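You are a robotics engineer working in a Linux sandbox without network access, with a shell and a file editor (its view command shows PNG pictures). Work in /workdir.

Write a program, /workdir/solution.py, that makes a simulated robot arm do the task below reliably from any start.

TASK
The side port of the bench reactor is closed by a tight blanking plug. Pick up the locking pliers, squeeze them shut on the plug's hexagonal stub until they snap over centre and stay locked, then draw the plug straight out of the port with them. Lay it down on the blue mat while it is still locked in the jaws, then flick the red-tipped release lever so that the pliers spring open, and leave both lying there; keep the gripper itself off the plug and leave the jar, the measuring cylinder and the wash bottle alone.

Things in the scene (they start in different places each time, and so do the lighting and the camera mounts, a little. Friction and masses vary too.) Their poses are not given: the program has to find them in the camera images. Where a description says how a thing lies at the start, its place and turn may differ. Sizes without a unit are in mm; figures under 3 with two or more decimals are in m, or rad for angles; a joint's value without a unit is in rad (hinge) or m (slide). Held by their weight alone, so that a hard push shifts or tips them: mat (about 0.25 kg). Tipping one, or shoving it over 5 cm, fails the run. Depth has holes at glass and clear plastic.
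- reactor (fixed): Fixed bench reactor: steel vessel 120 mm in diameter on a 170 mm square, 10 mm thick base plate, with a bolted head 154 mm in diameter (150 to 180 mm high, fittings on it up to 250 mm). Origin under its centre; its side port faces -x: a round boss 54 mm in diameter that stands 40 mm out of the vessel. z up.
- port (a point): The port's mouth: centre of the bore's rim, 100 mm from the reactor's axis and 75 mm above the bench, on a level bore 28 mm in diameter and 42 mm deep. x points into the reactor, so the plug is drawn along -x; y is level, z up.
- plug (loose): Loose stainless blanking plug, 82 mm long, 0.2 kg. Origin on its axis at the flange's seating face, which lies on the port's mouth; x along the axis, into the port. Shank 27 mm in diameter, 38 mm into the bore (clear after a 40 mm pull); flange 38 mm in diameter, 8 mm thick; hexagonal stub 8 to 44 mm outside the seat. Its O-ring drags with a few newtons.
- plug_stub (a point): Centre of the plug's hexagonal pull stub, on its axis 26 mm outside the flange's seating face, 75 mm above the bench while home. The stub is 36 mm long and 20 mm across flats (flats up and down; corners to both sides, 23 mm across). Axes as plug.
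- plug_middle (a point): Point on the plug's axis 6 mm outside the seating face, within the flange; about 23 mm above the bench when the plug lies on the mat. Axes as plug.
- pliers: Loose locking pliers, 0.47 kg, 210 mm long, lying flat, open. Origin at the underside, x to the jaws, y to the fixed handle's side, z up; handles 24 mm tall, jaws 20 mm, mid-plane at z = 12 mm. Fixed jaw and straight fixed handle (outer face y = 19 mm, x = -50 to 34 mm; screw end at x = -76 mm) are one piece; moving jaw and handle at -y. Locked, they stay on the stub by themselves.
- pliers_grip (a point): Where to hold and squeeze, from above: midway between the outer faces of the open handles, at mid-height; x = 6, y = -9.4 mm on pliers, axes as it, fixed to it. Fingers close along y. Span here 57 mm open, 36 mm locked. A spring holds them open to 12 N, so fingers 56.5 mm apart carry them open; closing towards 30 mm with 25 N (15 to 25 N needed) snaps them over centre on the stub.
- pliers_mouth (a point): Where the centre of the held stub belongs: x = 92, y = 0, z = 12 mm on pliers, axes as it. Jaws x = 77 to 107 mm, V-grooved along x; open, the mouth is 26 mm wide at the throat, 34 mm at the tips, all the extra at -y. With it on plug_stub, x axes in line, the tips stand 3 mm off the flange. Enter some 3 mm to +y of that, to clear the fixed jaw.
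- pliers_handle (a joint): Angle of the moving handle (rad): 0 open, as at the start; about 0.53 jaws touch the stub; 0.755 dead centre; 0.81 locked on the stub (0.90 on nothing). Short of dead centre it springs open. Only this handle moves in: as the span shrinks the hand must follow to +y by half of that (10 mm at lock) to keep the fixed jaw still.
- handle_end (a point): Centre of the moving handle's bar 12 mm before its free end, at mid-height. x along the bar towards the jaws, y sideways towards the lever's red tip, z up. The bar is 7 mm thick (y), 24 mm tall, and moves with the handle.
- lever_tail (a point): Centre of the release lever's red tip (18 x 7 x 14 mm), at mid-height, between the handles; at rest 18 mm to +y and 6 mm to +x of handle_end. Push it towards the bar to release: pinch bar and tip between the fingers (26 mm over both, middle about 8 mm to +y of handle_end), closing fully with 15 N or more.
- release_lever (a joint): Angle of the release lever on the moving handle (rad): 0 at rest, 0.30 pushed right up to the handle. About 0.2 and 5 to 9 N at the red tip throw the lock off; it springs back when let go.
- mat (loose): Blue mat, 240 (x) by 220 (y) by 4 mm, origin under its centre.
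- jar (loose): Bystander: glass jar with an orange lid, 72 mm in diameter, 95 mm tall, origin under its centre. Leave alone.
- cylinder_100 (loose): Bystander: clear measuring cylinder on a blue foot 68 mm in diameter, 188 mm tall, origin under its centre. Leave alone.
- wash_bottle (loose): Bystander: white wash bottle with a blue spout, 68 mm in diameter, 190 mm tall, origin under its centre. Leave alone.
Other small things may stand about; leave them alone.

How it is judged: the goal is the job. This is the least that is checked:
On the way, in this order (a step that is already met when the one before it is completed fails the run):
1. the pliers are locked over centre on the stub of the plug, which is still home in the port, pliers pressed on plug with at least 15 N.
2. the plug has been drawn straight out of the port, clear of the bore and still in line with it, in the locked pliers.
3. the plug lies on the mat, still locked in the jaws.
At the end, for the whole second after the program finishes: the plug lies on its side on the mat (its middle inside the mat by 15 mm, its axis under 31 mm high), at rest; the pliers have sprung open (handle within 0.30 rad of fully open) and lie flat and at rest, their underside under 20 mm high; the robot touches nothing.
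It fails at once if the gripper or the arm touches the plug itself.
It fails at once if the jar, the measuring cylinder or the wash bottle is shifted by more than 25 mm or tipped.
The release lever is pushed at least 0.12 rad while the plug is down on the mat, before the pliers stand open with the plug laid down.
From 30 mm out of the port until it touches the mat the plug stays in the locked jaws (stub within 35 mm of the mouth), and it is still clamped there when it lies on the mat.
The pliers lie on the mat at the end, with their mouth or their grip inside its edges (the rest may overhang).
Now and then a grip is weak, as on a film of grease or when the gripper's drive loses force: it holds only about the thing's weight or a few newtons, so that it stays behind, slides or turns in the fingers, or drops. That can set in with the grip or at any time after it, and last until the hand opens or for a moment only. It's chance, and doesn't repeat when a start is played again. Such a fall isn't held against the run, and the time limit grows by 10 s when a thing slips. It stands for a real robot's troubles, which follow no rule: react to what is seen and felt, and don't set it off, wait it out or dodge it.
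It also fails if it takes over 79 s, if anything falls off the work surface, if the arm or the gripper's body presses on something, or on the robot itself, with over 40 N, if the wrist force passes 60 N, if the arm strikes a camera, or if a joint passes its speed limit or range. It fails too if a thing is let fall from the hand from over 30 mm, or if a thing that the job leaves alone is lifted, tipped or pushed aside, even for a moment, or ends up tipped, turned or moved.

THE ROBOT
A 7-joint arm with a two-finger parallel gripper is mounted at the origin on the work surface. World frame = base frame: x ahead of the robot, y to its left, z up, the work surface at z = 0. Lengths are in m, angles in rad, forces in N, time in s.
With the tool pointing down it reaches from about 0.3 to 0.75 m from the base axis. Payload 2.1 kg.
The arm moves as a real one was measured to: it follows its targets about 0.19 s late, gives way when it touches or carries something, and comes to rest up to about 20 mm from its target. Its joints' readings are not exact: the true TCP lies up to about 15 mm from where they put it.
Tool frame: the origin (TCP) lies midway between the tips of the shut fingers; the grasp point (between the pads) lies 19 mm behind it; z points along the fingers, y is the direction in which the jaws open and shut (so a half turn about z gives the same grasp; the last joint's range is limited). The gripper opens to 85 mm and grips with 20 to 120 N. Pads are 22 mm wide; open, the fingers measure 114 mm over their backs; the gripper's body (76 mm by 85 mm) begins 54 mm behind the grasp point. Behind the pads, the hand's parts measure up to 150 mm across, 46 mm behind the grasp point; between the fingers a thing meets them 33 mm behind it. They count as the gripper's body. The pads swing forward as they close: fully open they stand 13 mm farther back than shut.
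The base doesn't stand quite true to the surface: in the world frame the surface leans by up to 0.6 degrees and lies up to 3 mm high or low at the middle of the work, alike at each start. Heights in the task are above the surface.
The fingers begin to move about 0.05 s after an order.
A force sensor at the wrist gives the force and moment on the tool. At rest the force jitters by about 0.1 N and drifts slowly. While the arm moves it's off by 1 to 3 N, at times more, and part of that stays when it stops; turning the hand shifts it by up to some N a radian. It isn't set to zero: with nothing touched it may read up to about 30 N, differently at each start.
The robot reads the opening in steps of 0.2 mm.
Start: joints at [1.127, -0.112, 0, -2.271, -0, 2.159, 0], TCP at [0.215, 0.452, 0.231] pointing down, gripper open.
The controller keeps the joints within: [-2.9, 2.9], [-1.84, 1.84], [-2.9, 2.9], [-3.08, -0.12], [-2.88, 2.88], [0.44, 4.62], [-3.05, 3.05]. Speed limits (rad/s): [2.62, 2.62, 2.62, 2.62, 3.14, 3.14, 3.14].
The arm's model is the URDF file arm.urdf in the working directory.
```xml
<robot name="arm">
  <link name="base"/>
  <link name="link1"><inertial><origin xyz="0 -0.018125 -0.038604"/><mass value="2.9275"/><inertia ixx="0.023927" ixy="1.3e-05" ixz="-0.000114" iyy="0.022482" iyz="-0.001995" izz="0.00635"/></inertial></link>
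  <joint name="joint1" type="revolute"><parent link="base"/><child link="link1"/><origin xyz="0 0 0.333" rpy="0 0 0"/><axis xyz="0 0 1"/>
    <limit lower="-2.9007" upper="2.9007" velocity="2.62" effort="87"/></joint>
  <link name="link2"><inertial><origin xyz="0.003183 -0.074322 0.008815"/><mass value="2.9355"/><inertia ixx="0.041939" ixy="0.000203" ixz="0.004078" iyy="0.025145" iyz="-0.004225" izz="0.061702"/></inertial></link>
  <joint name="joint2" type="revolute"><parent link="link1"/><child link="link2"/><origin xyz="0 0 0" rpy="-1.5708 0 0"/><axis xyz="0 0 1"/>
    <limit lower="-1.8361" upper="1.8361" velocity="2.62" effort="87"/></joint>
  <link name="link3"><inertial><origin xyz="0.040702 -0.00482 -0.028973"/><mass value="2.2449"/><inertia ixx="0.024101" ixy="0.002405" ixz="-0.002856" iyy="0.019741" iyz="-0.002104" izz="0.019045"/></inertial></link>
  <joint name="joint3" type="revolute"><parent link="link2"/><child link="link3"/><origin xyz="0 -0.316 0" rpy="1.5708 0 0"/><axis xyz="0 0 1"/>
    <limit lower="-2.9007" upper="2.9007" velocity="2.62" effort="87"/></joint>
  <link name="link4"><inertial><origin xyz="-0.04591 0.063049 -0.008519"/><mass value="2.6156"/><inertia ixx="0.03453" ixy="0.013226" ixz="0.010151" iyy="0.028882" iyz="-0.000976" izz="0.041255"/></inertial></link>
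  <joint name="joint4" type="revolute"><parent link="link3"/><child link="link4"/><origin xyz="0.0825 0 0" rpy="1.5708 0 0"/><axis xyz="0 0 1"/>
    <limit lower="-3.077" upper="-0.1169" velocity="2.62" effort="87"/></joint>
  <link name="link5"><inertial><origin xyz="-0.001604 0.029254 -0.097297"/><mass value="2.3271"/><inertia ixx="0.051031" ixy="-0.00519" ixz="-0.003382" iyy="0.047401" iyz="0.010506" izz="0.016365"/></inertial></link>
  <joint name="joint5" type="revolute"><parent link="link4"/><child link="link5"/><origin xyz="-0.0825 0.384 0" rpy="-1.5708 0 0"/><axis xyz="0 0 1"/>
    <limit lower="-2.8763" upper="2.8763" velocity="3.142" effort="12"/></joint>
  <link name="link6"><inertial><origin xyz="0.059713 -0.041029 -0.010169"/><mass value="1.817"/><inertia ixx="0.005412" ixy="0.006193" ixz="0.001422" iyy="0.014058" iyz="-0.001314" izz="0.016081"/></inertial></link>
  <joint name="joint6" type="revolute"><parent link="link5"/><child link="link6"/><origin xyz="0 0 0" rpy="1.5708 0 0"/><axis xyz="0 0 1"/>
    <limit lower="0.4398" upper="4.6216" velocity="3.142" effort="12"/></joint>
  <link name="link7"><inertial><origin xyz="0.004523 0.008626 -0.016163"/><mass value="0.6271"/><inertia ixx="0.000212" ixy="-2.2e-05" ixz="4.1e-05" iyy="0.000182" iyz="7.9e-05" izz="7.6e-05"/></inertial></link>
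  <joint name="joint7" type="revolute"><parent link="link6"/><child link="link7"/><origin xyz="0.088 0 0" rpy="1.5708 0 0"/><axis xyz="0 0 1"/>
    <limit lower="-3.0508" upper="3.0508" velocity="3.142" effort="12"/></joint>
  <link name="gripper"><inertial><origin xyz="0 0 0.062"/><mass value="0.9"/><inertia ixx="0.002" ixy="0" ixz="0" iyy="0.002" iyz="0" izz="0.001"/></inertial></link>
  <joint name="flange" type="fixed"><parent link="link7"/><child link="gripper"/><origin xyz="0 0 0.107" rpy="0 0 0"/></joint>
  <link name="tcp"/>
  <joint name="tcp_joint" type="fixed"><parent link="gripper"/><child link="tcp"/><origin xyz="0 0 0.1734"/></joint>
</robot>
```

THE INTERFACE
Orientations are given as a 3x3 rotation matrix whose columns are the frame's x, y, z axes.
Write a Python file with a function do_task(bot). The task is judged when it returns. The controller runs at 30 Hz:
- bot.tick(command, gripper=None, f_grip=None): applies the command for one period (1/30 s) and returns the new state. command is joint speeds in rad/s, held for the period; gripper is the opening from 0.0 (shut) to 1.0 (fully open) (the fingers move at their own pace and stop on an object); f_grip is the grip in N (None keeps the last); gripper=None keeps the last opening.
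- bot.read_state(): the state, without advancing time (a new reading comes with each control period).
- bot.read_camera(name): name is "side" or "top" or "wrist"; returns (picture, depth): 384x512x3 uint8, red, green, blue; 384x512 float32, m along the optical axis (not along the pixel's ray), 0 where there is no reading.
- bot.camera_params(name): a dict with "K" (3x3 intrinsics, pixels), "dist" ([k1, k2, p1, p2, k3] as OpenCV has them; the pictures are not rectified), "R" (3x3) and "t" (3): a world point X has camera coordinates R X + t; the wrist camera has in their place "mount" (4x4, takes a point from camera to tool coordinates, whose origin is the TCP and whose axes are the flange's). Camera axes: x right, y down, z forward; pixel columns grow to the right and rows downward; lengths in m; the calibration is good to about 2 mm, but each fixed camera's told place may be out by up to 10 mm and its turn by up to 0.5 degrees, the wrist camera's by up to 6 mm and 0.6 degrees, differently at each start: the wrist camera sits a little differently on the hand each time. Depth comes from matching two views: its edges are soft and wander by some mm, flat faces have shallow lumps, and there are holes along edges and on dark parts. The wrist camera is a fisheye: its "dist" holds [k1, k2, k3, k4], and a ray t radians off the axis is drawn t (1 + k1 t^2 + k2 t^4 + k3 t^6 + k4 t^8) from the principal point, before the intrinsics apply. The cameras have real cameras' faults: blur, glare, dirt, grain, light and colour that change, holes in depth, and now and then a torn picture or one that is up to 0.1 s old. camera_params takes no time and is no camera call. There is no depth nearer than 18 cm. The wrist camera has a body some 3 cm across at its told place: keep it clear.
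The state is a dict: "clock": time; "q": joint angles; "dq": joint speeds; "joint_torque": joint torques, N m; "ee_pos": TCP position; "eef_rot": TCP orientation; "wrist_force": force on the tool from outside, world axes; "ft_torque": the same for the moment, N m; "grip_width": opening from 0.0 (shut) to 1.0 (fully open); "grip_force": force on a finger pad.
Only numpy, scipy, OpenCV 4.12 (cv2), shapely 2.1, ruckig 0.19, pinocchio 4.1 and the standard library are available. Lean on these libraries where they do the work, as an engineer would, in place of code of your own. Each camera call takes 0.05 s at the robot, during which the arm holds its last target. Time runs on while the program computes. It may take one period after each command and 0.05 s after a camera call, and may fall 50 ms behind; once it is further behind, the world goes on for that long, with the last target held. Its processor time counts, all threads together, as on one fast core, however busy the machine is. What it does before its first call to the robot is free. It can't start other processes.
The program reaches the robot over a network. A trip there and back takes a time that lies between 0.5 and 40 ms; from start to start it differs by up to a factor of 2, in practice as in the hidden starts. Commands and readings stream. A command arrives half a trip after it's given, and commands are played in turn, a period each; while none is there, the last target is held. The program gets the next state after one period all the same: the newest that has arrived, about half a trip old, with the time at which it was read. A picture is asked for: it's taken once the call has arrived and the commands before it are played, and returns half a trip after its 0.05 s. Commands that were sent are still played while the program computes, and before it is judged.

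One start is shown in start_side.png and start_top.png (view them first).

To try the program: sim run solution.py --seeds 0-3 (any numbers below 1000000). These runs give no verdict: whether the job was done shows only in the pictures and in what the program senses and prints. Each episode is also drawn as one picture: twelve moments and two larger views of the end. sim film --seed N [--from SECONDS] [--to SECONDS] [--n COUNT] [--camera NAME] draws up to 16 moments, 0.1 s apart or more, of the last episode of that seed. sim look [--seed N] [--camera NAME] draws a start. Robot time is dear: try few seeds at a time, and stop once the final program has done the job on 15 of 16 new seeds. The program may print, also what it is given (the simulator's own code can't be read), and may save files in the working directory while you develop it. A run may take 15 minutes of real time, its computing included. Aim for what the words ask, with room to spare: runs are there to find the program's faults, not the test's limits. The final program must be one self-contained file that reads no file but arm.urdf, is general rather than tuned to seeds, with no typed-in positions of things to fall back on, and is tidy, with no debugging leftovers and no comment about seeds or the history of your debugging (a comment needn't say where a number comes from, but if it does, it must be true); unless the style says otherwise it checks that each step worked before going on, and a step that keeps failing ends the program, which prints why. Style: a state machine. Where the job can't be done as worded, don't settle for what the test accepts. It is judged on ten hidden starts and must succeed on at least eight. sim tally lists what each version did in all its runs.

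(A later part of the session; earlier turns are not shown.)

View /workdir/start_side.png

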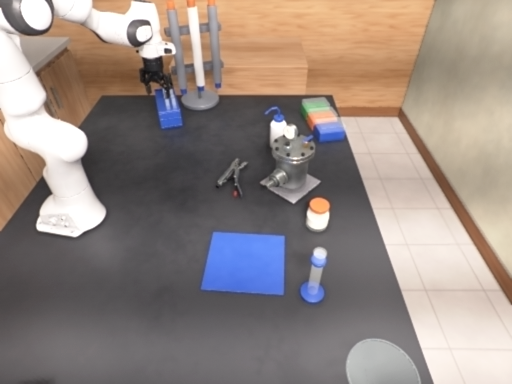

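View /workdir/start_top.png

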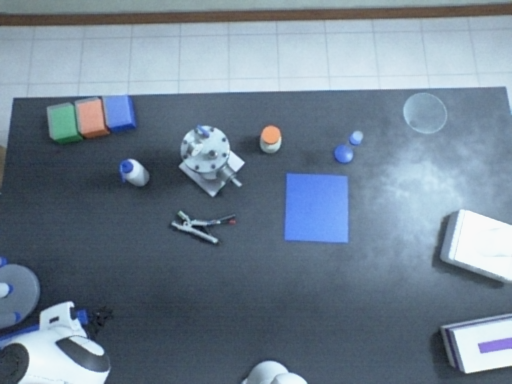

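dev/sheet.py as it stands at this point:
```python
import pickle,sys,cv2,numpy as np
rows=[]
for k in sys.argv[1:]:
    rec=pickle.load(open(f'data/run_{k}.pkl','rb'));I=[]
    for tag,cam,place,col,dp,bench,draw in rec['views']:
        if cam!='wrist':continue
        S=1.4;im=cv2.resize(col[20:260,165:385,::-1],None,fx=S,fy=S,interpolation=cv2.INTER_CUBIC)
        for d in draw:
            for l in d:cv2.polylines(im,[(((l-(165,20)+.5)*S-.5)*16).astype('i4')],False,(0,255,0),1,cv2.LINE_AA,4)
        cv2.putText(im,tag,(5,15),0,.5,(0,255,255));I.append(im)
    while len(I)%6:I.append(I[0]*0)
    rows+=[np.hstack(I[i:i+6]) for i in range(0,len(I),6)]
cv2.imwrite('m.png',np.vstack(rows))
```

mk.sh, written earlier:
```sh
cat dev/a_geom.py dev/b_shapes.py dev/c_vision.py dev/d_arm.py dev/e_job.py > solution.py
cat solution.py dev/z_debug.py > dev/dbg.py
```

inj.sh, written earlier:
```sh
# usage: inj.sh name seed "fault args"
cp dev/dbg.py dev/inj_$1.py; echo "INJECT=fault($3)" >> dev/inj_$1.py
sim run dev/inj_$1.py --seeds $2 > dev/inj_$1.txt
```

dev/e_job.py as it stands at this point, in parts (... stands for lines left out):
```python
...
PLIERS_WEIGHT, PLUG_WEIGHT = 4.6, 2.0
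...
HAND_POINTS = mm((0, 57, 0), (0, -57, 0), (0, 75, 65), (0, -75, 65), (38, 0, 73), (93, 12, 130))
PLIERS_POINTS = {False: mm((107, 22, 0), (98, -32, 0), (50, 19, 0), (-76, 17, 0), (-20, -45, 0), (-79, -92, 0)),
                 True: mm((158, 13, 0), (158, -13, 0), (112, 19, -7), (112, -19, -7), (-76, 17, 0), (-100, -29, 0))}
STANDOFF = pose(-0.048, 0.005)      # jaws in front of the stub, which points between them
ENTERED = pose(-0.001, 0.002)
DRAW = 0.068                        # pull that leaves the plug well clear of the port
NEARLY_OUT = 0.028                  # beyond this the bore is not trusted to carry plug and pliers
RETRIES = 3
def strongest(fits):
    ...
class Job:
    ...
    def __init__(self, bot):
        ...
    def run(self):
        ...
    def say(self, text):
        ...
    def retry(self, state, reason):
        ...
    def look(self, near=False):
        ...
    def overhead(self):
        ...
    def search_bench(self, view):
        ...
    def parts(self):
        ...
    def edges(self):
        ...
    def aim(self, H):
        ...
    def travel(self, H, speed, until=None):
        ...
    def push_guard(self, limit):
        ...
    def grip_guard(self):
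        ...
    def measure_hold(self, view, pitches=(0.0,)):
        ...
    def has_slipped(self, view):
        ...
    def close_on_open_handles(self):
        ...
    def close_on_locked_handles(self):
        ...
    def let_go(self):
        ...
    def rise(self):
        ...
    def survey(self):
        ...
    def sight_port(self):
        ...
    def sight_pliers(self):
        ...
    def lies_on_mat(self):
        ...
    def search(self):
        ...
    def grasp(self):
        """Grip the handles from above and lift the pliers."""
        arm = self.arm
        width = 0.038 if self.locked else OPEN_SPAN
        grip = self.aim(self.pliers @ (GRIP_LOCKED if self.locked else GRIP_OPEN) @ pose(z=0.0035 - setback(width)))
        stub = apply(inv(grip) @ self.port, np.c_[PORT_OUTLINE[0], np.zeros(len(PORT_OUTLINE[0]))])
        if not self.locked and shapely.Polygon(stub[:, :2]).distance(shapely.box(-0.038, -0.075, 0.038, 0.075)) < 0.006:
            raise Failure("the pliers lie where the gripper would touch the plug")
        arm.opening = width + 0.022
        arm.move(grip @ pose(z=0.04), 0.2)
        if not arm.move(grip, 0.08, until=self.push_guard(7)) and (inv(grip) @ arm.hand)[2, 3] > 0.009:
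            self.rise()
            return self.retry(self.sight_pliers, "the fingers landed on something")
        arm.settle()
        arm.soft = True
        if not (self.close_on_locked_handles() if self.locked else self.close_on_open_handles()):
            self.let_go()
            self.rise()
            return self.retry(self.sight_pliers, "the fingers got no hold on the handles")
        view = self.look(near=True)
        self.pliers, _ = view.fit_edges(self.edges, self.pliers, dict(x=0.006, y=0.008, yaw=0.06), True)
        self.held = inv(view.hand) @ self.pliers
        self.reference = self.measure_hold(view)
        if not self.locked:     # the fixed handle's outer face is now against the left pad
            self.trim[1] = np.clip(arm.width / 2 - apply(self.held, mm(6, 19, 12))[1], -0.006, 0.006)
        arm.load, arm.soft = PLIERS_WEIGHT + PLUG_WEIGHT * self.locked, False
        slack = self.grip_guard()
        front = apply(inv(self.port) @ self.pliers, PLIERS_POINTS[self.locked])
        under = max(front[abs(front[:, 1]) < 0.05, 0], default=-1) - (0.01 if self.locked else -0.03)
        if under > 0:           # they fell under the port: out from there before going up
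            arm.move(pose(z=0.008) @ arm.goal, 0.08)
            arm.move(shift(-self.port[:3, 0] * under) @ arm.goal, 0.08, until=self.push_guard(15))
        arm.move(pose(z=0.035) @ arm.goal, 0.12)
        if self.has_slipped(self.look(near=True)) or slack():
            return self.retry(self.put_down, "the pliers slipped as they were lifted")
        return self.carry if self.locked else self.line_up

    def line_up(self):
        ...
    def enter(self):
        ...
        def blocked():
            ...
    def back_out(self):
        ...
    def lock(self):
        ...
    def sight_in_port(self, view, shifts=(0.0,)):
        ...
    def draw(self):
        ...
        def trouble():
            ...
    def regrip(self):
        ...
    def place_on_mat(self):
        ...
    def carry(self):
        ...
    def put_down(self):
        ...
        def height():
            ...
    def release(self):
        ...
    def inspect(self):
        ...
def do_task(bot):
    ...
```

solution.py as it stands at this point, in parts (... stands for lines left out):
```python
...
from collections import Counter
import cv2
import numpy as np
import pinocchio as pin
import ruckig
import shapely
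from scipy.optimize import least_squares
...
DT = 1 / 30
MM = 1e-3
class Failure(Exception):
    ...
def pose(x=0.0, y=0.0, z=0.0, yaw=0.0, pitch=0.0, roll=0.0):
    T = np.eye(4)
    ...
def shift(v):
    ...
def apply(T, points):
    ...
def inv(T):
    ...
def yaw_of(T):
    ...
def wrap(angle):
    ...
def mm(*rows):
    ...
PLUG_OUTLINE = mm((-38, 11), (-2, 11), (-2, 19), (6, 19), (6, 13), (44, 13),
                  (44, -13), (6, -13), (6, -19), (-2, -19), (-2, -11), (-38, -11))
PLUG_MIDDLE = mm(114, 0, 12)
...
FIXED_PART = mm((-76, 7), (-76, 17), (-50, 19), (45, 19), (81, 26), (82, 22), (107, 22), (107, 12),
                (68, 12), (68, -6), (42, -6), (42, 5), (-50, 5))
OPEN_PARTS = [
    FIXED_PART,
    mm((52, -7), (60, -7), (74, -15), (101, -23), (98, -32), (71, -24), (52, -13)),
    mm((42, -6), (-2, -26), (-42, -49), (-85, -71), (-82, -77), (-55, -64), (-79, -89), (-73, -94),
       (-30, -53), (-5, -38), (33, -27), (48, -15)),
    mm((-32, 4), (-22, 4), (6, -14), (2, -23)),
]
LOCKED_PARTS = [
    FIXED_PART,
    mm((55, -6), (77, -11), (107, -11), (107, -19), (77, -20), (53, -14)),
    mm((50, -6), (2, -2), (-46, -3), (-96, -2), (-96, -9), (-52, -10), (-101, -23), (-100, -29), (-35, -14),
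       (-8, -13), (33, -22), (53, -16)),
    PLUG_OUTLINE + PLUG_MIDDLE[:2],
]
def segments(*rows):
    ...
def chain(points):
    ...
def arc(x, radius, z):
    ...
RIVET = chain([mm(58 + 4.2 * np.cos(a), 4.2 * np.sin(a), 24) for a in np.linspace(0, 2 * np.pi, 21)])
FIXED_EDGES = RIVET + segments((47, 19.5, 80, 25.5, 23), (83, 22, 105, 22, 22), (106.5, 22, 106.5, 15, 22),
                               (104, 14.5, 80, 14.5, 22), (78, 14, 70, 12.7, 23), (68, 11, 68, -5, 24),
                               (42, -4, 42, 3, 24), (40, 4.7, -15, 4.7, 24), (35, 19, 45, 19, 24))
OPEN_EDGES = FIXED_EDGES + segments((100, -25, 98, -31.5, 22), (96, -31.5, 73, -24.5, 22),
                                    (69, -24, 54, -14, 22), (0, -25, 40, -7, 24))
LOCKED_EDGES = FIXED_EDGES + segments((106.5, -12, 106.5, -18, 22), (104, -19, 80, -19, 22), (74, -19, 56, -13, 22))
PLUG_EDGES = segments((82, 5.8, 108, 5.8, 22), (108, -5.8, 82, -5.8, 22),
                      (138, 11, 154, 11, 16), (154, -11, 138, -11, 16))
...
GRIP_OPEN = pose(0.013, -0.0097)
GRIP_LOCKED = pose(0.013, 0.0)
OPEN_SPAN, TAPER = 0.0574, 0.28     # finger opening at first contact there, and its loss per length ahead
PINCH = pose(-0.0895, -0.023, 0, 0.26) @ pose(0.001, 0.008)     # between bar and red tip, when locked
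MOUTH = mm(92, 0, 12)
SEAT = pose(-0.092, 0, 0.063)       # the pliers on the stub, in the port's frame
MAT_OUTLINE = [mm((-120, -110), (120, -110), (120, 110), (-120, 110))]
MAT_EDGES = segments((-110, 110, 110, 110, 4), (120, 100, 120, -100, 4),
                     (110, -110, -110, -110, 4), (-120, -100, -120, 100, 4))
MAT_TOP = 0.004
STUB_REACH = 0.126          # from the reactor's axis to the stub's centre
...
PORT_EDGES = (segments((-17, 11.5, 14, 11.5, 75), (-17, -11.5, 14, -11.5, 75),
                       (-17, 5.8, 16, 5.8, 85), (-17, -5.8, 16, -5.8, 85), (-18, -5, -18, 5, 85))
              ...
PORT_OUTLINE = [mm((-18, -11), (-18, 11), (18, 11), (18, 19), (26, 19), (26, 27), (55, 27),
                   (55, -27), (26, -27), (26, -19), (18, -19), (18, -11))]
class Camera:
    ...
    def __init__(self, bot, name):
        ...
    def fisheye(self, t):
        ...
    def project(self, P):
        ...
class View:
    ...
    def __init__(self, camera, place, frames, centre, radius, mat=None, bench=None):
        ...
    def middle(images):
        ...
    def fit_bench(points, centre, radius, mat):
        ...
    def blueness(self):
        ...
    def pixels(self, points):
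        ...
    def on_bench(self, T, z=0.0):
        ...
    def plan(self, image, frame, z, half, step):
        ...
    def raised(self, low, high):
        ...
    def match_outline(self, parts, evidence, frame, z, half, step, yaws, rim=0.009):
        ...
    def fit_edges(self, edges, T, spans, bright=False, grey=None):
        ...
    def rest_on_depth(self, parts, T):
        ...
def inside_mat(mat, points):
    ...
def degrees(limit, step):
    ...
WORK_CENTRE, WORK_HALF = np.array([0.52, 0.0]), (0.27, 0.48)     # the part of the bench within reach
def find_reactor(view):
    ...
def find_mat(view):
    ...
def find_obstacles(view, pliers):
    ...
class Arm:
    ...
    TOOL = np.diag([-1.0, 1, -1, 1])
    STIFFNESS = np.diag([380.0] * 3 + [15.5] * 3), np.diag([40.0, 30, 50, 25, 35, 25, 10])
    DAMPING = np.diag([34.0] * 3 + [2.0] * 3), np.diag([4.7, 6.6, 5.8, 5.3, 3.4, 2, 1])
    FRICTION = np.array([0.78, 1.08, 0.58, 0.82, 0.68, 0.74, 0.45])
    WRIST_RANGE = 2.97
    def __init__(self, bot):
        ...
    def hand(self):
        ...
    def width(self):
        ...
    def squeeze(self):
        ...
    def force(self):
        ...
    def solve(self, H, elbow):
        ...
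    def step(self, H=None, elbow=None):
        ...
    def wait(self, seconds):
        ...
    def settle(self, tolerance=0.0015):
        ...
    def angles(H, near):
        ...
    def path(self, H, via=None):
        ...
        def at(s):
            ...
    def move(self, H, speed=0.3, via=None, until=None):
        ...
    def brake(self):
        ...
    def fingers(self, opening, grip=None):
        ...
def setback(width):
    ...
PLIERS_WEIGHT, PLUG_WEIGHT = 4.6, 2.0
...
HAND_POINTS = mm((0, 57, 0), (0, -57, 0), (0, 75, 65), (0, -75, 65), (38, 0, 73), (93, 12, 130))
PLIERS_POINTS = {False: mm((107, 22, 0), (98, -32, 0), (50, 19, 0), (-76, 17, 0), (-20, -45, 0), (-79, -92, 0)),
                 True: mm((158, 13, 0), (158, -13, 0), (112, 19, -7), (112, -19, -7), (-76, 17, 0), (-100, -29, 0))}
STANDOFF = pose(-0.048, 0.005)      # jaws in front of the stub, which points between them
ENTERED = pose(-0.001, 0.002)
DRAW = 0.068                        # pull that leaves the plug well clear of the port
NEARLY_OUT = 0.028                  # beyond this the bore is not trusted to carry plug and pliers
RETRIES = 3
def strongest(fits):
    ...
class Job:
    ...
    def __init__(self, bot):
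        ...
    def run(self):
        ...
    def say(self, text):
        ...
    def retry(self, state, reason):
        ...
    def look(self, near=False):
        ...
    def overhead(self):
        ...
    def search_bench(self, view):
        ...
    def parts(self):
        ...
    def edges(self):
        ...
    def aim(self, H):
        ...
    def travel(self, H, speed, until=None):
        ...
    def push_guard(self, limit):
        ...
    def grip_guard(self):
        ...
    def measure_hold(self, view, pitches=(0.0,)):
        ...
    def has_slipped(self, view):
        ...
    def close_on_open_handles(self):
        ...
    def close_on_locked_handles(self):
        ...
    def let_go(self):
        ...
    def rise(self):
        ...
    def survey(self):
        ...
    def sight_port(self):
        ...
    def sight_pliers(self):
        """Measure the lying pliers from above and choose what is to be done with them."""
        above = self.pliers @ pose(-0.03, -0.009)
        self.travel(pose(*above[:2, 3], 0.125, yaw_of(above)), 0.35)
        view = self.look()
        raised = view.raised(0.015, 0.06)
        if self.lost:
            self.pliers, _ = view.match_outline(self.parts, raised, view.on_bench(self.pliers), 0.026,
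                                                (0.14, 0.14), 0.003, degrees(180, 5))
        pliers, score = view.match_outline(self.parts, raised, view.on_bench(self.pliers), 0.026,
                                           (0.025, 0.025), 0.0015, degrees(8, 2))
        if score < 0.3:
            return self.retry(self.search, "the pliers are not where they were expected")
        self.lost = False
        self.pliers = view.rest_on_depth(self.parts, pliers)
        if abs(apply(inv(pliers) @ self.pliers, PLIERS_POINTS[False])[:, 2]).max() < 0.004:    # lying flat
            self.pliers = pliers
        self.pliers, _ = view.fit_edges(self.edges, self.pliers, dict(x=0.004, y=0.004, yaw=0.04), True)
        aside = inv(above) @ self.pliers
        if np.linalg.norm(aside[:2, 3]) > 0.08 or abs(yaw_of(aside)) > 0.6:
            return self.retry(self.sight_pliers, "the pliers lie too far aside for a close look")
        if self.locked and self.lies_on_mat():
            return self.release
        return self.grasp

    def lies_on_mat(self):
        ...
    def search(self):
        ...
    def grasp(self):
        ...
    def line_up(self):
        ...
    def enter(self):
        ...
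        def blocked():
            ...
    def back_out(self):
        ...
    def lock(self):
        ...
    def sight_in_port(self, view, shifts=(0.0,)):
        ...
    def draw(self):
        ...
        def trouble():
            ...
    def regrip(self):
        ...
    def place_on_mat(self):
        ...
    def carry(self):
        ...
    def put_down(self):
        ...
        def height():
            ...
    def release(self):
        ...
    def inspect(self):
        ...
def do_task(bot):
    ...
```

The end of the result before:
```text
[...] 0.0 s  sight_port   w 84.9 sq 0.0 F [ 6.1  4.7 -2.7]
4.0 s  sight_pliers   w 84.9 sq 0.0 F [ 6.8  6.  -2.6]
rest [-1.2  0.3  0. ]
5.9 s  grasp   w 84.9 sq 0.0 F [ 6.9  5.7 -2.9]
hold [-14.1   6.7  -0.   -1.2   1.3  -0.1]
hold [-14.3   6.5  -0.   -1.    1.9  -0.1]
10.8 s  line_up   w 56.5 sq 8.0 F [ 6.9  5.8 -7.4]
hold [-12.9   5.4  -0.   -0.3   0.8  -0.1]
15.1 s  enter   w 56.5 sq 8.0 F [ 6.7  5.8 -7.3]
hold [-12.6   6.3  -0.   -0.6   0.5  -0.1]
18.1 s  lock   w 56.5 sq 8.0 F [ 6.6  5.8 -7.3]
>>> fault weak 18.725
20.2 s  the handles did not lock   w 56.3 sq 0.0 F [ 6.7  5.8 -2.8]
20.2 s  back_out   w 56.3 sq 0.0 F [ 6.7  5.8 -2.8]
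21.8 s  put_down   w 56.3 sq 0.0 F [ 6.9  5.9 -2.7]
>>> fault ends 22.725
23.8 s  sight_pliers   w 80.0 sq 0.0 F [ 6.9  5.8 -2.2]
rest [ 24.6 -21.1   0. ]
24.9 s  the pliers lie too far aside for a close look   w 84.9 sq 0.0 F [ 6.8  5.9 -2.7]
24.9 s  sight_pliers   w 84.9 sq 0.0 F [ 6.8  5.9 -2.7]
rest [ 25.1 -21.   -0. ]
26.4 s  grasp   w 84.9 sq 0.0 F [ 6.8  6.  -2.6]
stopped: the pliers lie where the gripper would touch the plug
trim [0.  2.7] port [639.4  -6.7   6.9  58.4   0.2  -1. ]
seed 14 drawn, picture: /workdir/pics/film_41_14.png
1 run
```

```bash
cd /workdir; python3 - <<'E'
def rep(s,a,b):
    assert s.count(a)==1,(s.count(a),a);return s.replace(a,b)
s=open('dev/e_job.py').read()
s=rep(s,"stub = apply(inv(grip) @ self.port, np.c_","stub = apply(inv(grip) @ self.port @ pose(z=0.075), np.c_")
open('dev/e_job.py','w').write(s)
E
sh dev/mk.sh; sh dev/inj.sh i 14 "'lock',.62,'weak',99,10"; cat dev/inj_i.txt | grep -v "printed"| cut -c1-120 | sed 's/^ *//; s/peaks.*: {/{/'; python3 dev/sheet.py 17567
```

View /workdir/m.png

```text
seed 14: ran (60.25 s, 1.51 s of it while the program computed)
{'wrist_N': 7.16, 'joint_speed': 0.53}
key 17567
0.0 s  survey   w 84.9 sq 0.0 F [ 6.1  4.7 -2.7]
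0.0 s  sight_port   w 84.9 sq 0.0 F [ 6.1  4.7 -2.7]
outline [-10.5 -21.    0. ] 0.55
edges PORT_EDGES [ 0.2  0.6 -0.5] 0.70
4.0 s  sight_pliers   w 84.9 sq 0.0 F [ 6.8  6.  -2.6]
outline [4.5 4.5 2. ] 0.73
rest [-1.2  0.3  0. ]
edges OPEN_EDGES [ 0.7  0.3 -1.4] 0.81
5.9 s  grasp   w 84.9 sq 0.0 F [ 6.9  5.7 -2.9]
edges OPEN_EDGES [ 1.2 -1.4 -0.7] 0.75
hold [-14.1   6.7  -0.   -1.2   1.3  -0.1]
hold [-14.3   6.5  -0.   -1.    1.9  -0.1]
10.8 s  line_up   w 56.5 sq 8.0 F [ 6.9  5.8 -7.4]
hold [-12.9   5.6  -0.   -0.3   0.4  -0.1]
edges OPEN_EDGES [-0.2 -1.1  0.8] 0.66
edges PORT_EDGES [-1.7  1.9  0.9] 0.68
15.1 s  enter   w 56.5 sq 8.0 F [ 6.8  5.8 -7.3]
hold [-13.4   5.4   0.    0.1   0.9  -0.1]
18.1 s  lock   w 56.5 sq 8.0 F [ 6.6  5.8 -7.3]
>>> fault weak 18.6917
20.2 s  the handles did not lock   w 56.3 sq 0.0 F [ 6.7  5.7 -2.8]
20.2 s  back_out   w 56.3 sq 0.0 F [ 6.7  5.7 -2.8]
21.8 s  put_down   w 56.3 sq 0.0 F [ 6.9  5.9 -2.7]
>>> fault ends 22.725
23.8 s  sight_pliers   w 80.0 sq 0.0 F [ 6.9  5.8 -2.2]
outline [54. -3.  5.] 0.40
outline [ 3.  -1.5 -2. ] 0.42
rest [ 24.6 -21.2  -0. ]
edges OPEN_EDGES [ 5.6  1.2 -1. ] 0.76
24.9 s  the pliers lie too far aside for a close look   w 84.9 sq 0.0 F [ 6.8  5.9 -2.7]
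24.9 s  sight_pliers   w 84.9 sq 0.0 F [ 6.8  5.9 -2.7]
outline [-3. -3.  2.] 0.33
rest [ 25.1 -20.9   0. ]
edges OPEN_EDGES [ 5.5  1.2 -1.6] 0.74
26.4 s  grasp   w 84.9 sq 0.0 F [ 6.8  6.  -2.7]
edges OPEN_EDGES [-2.8 -0.6  0. ] 0.69
hold [-15.8   6.3   0.4   0.    0.6  -0. ]
hold [-15.9   6.6   0.8  -0.1   2.4  -0. ]
33.0 s  line_up   w 56.5 sq 9.1 F [ 6.7  6.3 -7.3]
hold [-16.2   5.3   0.3   0.3   1.4  -0. ]
edges OPEN_EDGES [ 0.3 -0.9  0.2] 0.65
edges PORT_EDGES [-0.2 -0.5  0.4] 0.68
34.9 s  enter   w 56.5 sq 8.9 F [ 6.8  5.7 -7.2]
hold [-16.7   5.4   0.9   0.3   2.3  -0. ]
38.0 s  lock   w 56.5 sq 8.9 F [ 6.8  5.7 -7.3]
39.5 s  draw   w 38.5 sq 50.3 F [ 8.1  4.9 -7.7]
edges LOCKED_EDGES [0.1 0.8 0.2] 0.74
hold [-16.1  -2.9  -2.4   0.6   1.1  -0.1]
hold [-15.4  -2.4  -2.4   0.5   0.9  -0.1]
edges PLUG_EDGES [0.  1.1 0.2] 0.66
43.7 s  carry   w 37.8 sq 61.1 F [ 6.9  5.7 -9.1]
edges MAT_EDGES [ 0.3  3.5 -1.1] 0.48
hold [-15.4  -2.6  -2.4   0.5   1.1  -0.1]
46.5 s  put_down   w 37.8 sq 61.1 F [ 6.6  5.6 -9.3]
49.7 s  sight_pliers   w 57.8 sq 0.0 F [ 7.2  5.7 -2.1]
outline [0. 0. 0.] 0.70
outline [-3.  -1.5  2. ] 0.73
rest [ 4.9 -2.   0. ]
edges LOCKED_EDGES [ 0.   0.1 -1.9] 0.76
51.1 s  release   w 84.9 sq 0.0 F [ 6.9  5.8 -2.7]
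57.3 s  inspect   w 49.7 sq 0.0 F [ 6.6  5.4 -2.1]
outline [  8.  30. -20.] 0.69
outline [  4.   32.  -22.5] 0.34
outline [  0.  -2. -10.] 0.61
58.8 s  done: the pliers lie open and the plug is 81 mm inside the mat   w 84.9 sq 0.0 F [ 6.9  5.6 -2.8]
trim [0.  2.8] port [639.8  -7.1   6.9  58.7   0.2  -1. ]
seed 14 drawn, picture: /workdir/pics/film_42_14.png
1 run
```

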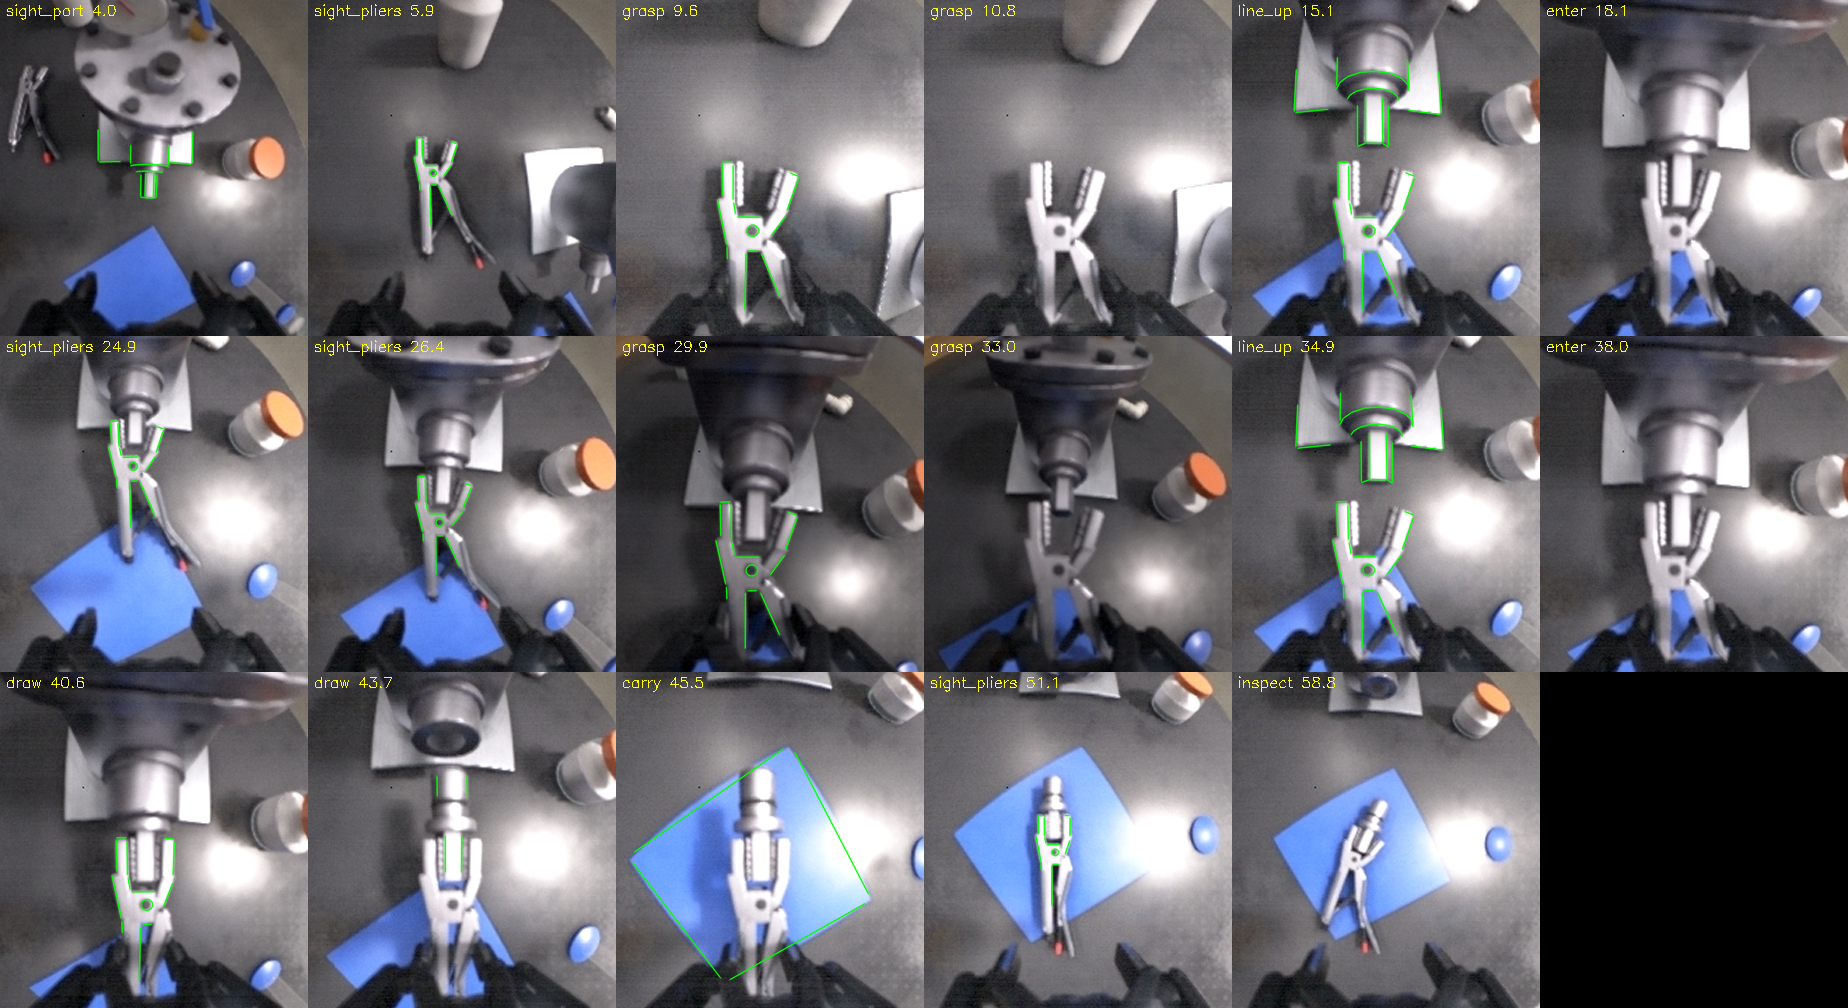

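```bash
cd /workdir; python3 - <<'E'
def rep(s,a,b):
    assert s.count(a)==1,(s.count(a),a);return s.replace(a,b)
s=open('dev/e_job.py').read()
s=rep(s,"        raised = view.raised(0.015, 0.06)\n","        raised = view.raised(0.015, 0.08)\n")
a=s.index("        self.pliers = view.rest_on_depth");b=s.index("        aside =")
s=s[:a]+'''        resting = view.rest_on_depth(self.parts, pliers)
        flat = abs(apply(inv(pliers) @ resting, PLIERS_POINTS[False])[:, 2]).max() < 0.004
        spans = dict(x=0.004 if flat else 0.007, y=0.004, yaw=0.04)
        self.pliers, _ = view.fit_edges(self.edges, pliers if flat else resting, spans, True)
'''+s[b:]
open('dev/e_job.py','w').write(s)
E
sh dev/mk.sh; md5sum solution.py; sim run solution.py --seeds 100-107 > f1.txt; grep -vE " s  (survey|sight_port|sight_pliers|grasp|line_up|enter|lock|draw|release|inspect|put_down|carry)$|printed" f1.txt | sed 's/^ *//; s/peaks.*: {/{/'
```

```text
ad88086a3155baddc064b0179dd9c75e  solution.py
seed 100: ran (39.83 s, 0.9 s of it while the program computed)
{'wrist_N': 7.57, 'joint_speed': 0.37}
38.5 s  done: the pliers lie open and the plug is 76 mm inside the mat
seed 101: ran (40.58 s, 1.26 s of it while the program computed)
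{'wrist_N': 9.02, 'joint_speed': 0.34}
39.2 s  done: the pliers lie open and the plug is 81 mm inside the mat
seed 102: ran (38.89 s, 1.13 s of it while the program computed)
{'wrist_N': 7.65, 'joint_speed': 0.37}
37.5 s  done: the pliers lie open and the plug is 76 mm inside the mat
seed 103: ran (40.08 s, 1.1 s of it while the program computed)
{'wrist_N': 7.14, 'joint_speed': 0.33}
38.7 s  done: the pliers lie open and the plug is 75 mm inside the mat
seed 104: ran (38.55 s, 1.05 s of it while the program computed)
{'wrist_N': 8.04, 'joint_speed': 0.36}
37.2 s  done: the pliers lie open and the plug is 82 mm inside the mat
seed 105: ran (38.33 s, 1.23 s of it while the program computed)
{'wrist_N': 9.0, 'joint_speed': 0.35}
36.9 s  done: the pliers lie open and the plug is 83 mm inside the mat
seed 106: ran (39.57 s, 0.97 s of it while the program computed)
{'wrist_N': 8.07, 'joint_speed': 0.36}
38.2 s  done: the pliers lie open and the plug is 76 mm inside the mat
seed 107: ran (40.34 s, 1.01 s of it while the program computed)
{'wrist_N': 7.46, 'joint_speed': 0.34}
39.0 s  done: the pliers lie open and the plug is 80 mm inside the mat
seed 100 drawn, picture: /workdir/pics/film_50_100.png
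seed 101 drawn, picture: /workdir/pics/film_50_101.png
seed 102 drawn, picture: /workdir/pics/film_50_102.png
seed 103 drawn, picture: /workdir/pics/film_50_103.png
seed 104 drawn, picture: /workdir/pics/film_50_104.png
seed 105 drawn, picture: /workdir/pics/film_50_105.png
seed 106 drawn, picture: /workdir/pics/film_50_106.png
seed 107 drawn, picture: /workdir/pics/film_50_107.png
8 run
```

```bash
cd /workdir; sim run solution.py --seeds 108-115 > f2.txt; grep -vE " s  (survey|sight_port|sight_pliers|grasp|line_up|enter|lock|draw|release|inspect|put_down|carry)$|printed|drawn" f2.txt | sed 's/^ *//; s/peaks.*: {/{/'; python3 - <<'E'
import cv2,glob,numpy as np
I=[]
for s in range(100,116):
    im=cv2.imread(sorted(glob.glob(f'/workdir/pics/film_*_{s}.png'))[-1])
    a=im[675:975,150:450].copy();cv2.putText(a,str(s),(5,290),0,.7,(0,255,255),2);I.append(np.hstack([a,cv2.resize(im[760:1060,740:1140],(200,150)).repeat(1,0).tolist() and np.vstack([cv2.resize(im[760:1060,740:1140],(200,150)),cv2.resize(im[450:675,900:1200],(200,150))])]))
cv2.imwrite('/workdir/m.png',np.vstack([np.hstack(I[i:i+4]) for i in range(0,16,4)]))
E
```

View /workdir/m.png

```text
seed 108: ran (40.41 s, 1.07 s of it while the program computed)
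{'wrist_N': 7.66, 'joint_speed': 0.41}
39.0 s  done: the pliers lie open and the plug is 81 mm inside the mat
seed 109: ran (39.88 s, 0.97 s of it while the program computed)
{'wrist_N': 9.86, 'joint_speed': 0.36}
38.5 s  done: the pliers lie open and the plug is 81 mm inside the mat
seed 110: ran (37.5 s, 0.88 s of it while the program computed)
{'wrist_N': 7.85, 'joint_speed': 0.35}
36.1 s  done: the pliers lie open and the plug is 83 mm inside the mat
seed 111: ran (38.64 s, 0.93 s of it while the program computed)
{'wrist_N': 7.63, 'joint_speed': 0.33}
37.3 s  done: the pliers lie open and the plug is 81 mm inside the mat
seed 112: ran (38.48 s, 0.96 s of it while the program computed)
{'wrist_N': 7.62, 'joint_speed': 0.43}
37.1 s  done: the pliers lie open and the plug is 78 mm inside the mat
seed 113: ran (41.4 s, 0.98 s of it while the program computed)
{'wrist_N': 9.83, 'joint_speed': 0.34}
40.0 s  done: the pliers lie open and the plug is 83 mm inside the mat
seed 114: ran (39.86 s, 1.17 s of it while the program computed)
{'wrist_N': 7.61, 'joint_speed': 0.34}
38.5 s  done: the pliers lie open and the plug is 82 mm inside the mat
seed 115: ran (41.13 s, 1.06 s of it while the program computed)
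{'wrist_N': 10.32, 'joint_speed': 0.39}
39.7 s  done: the pliers lie open and the plug is 81 mm inside the mat
8 run
```

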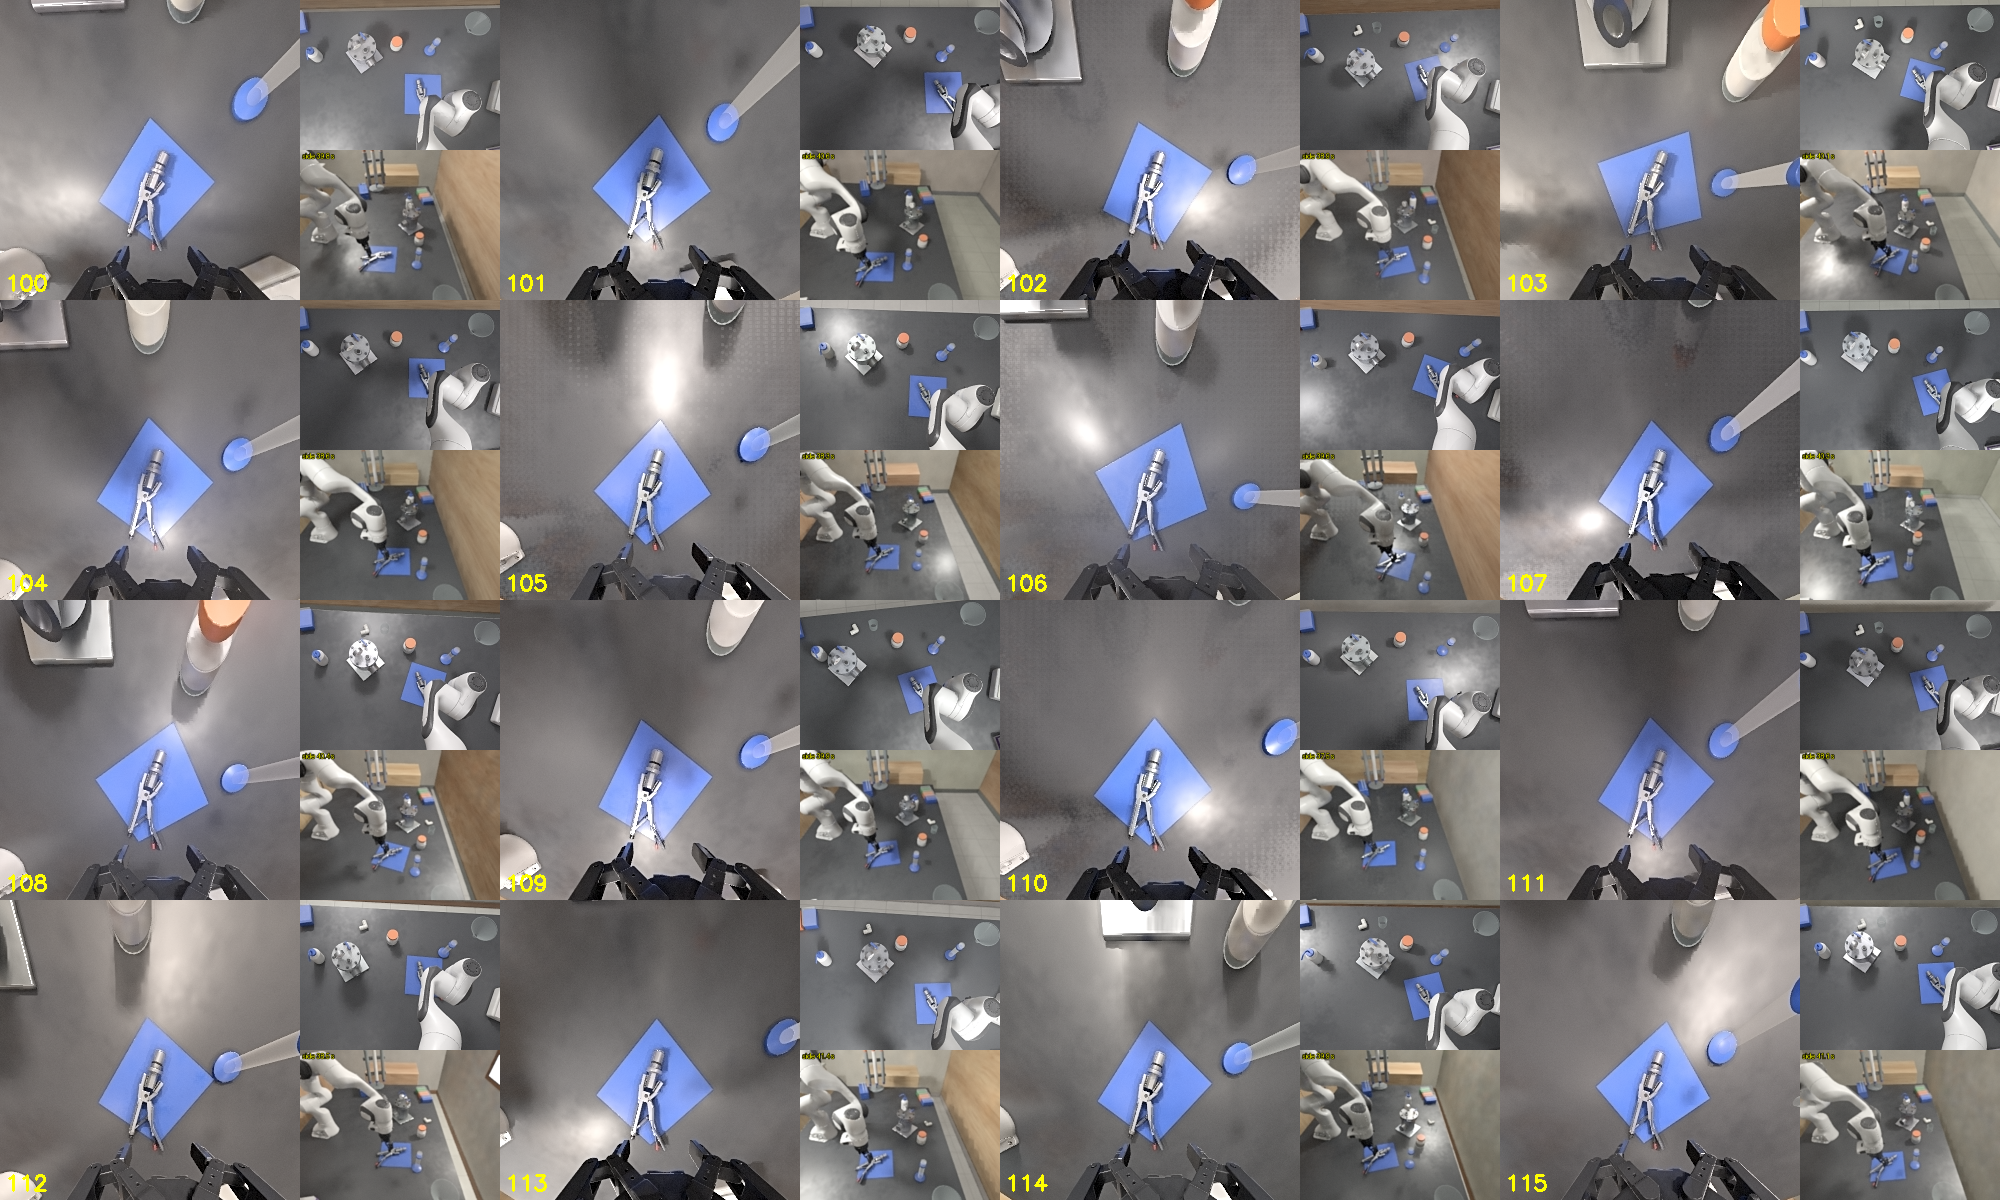

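```bash
cd /workdir; md5sum solution.py; sim tally | tail -30; grep -niE "seed|pickle|debug|open\(" solution.py
```

```text
ad88086a3155baddc064b0179dd9c75e  solution.py
versions 1-7: 24 runs
version 8, dev/inj_b.py: 1 runs, on seeds 10; peak wrist force 8 N, highest fall 26 mm, largest shift of a thing to be left alone 0 mm
version 9, dev/inj_c.py: 1 runs, on seeds 11; peak wrist force 8 N, highest fall 0 mm, largest shift of a thing to be left alone 0 mm
version 10, dev/inj_c.py: 1 runs, on seeds 11; peak wrist force 8 N, highest fall 1 mm, largest shift of a thing to be left alone 0 mm
version 11, dev/inj_d.py: 1 runs, on seeds 5; peak wrist force 8 N, highest fall 16 mm, largest shift of a thing to be left alone 0 mm
version 12, dev/dbg.py: 8 runs, on seeds 20-27; peak wrist force 8 N, highest fall 1 mm, largest shift of a thing to be left alone 0 mm
version 13, dev/inj_e.py: 1 runs, on seeds 24; peak wrist force 8 N, highest fall 35 mm, largest shift of a thing to be left alone 0 mm
version 14, dev/inj_f.py: 1 runs, on seeds 20; peak wrist force 8 N, highest fall 1 mm, largest shift of a thing to be left alone 0 mm
version 15, dev/inj_g.py: 1 runs, on seeds 12; peak wrist force 11 N, highest fall 35 mm, largest shift of a thing to be left alone 0 mm
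version 16, dev/inj_h.py: 1 runs, on seeds 13; peak wrist force 11 N, highest fall 35 mm, largest shift of a thing to be left alone 0 mm
version 17, dev/inj_i.py: 1 runs, on seeds 14; peak wrist force 6 N, highest fall 6 mm, largest shift of a thing to be left alone 0 mm
version 18, dev/inj_i.py: 1 runs, on seeds 14; peak wrist force 7 N, highest fall 6 mm, largest shift of a thing to be left alone 0 mm
version 19, solution.py as it stands: 16 runs, on seeds 100-115; peak wrist force 10 N, highest fall 1 mm, largest shift of a thing to be left alone 0 mm
```

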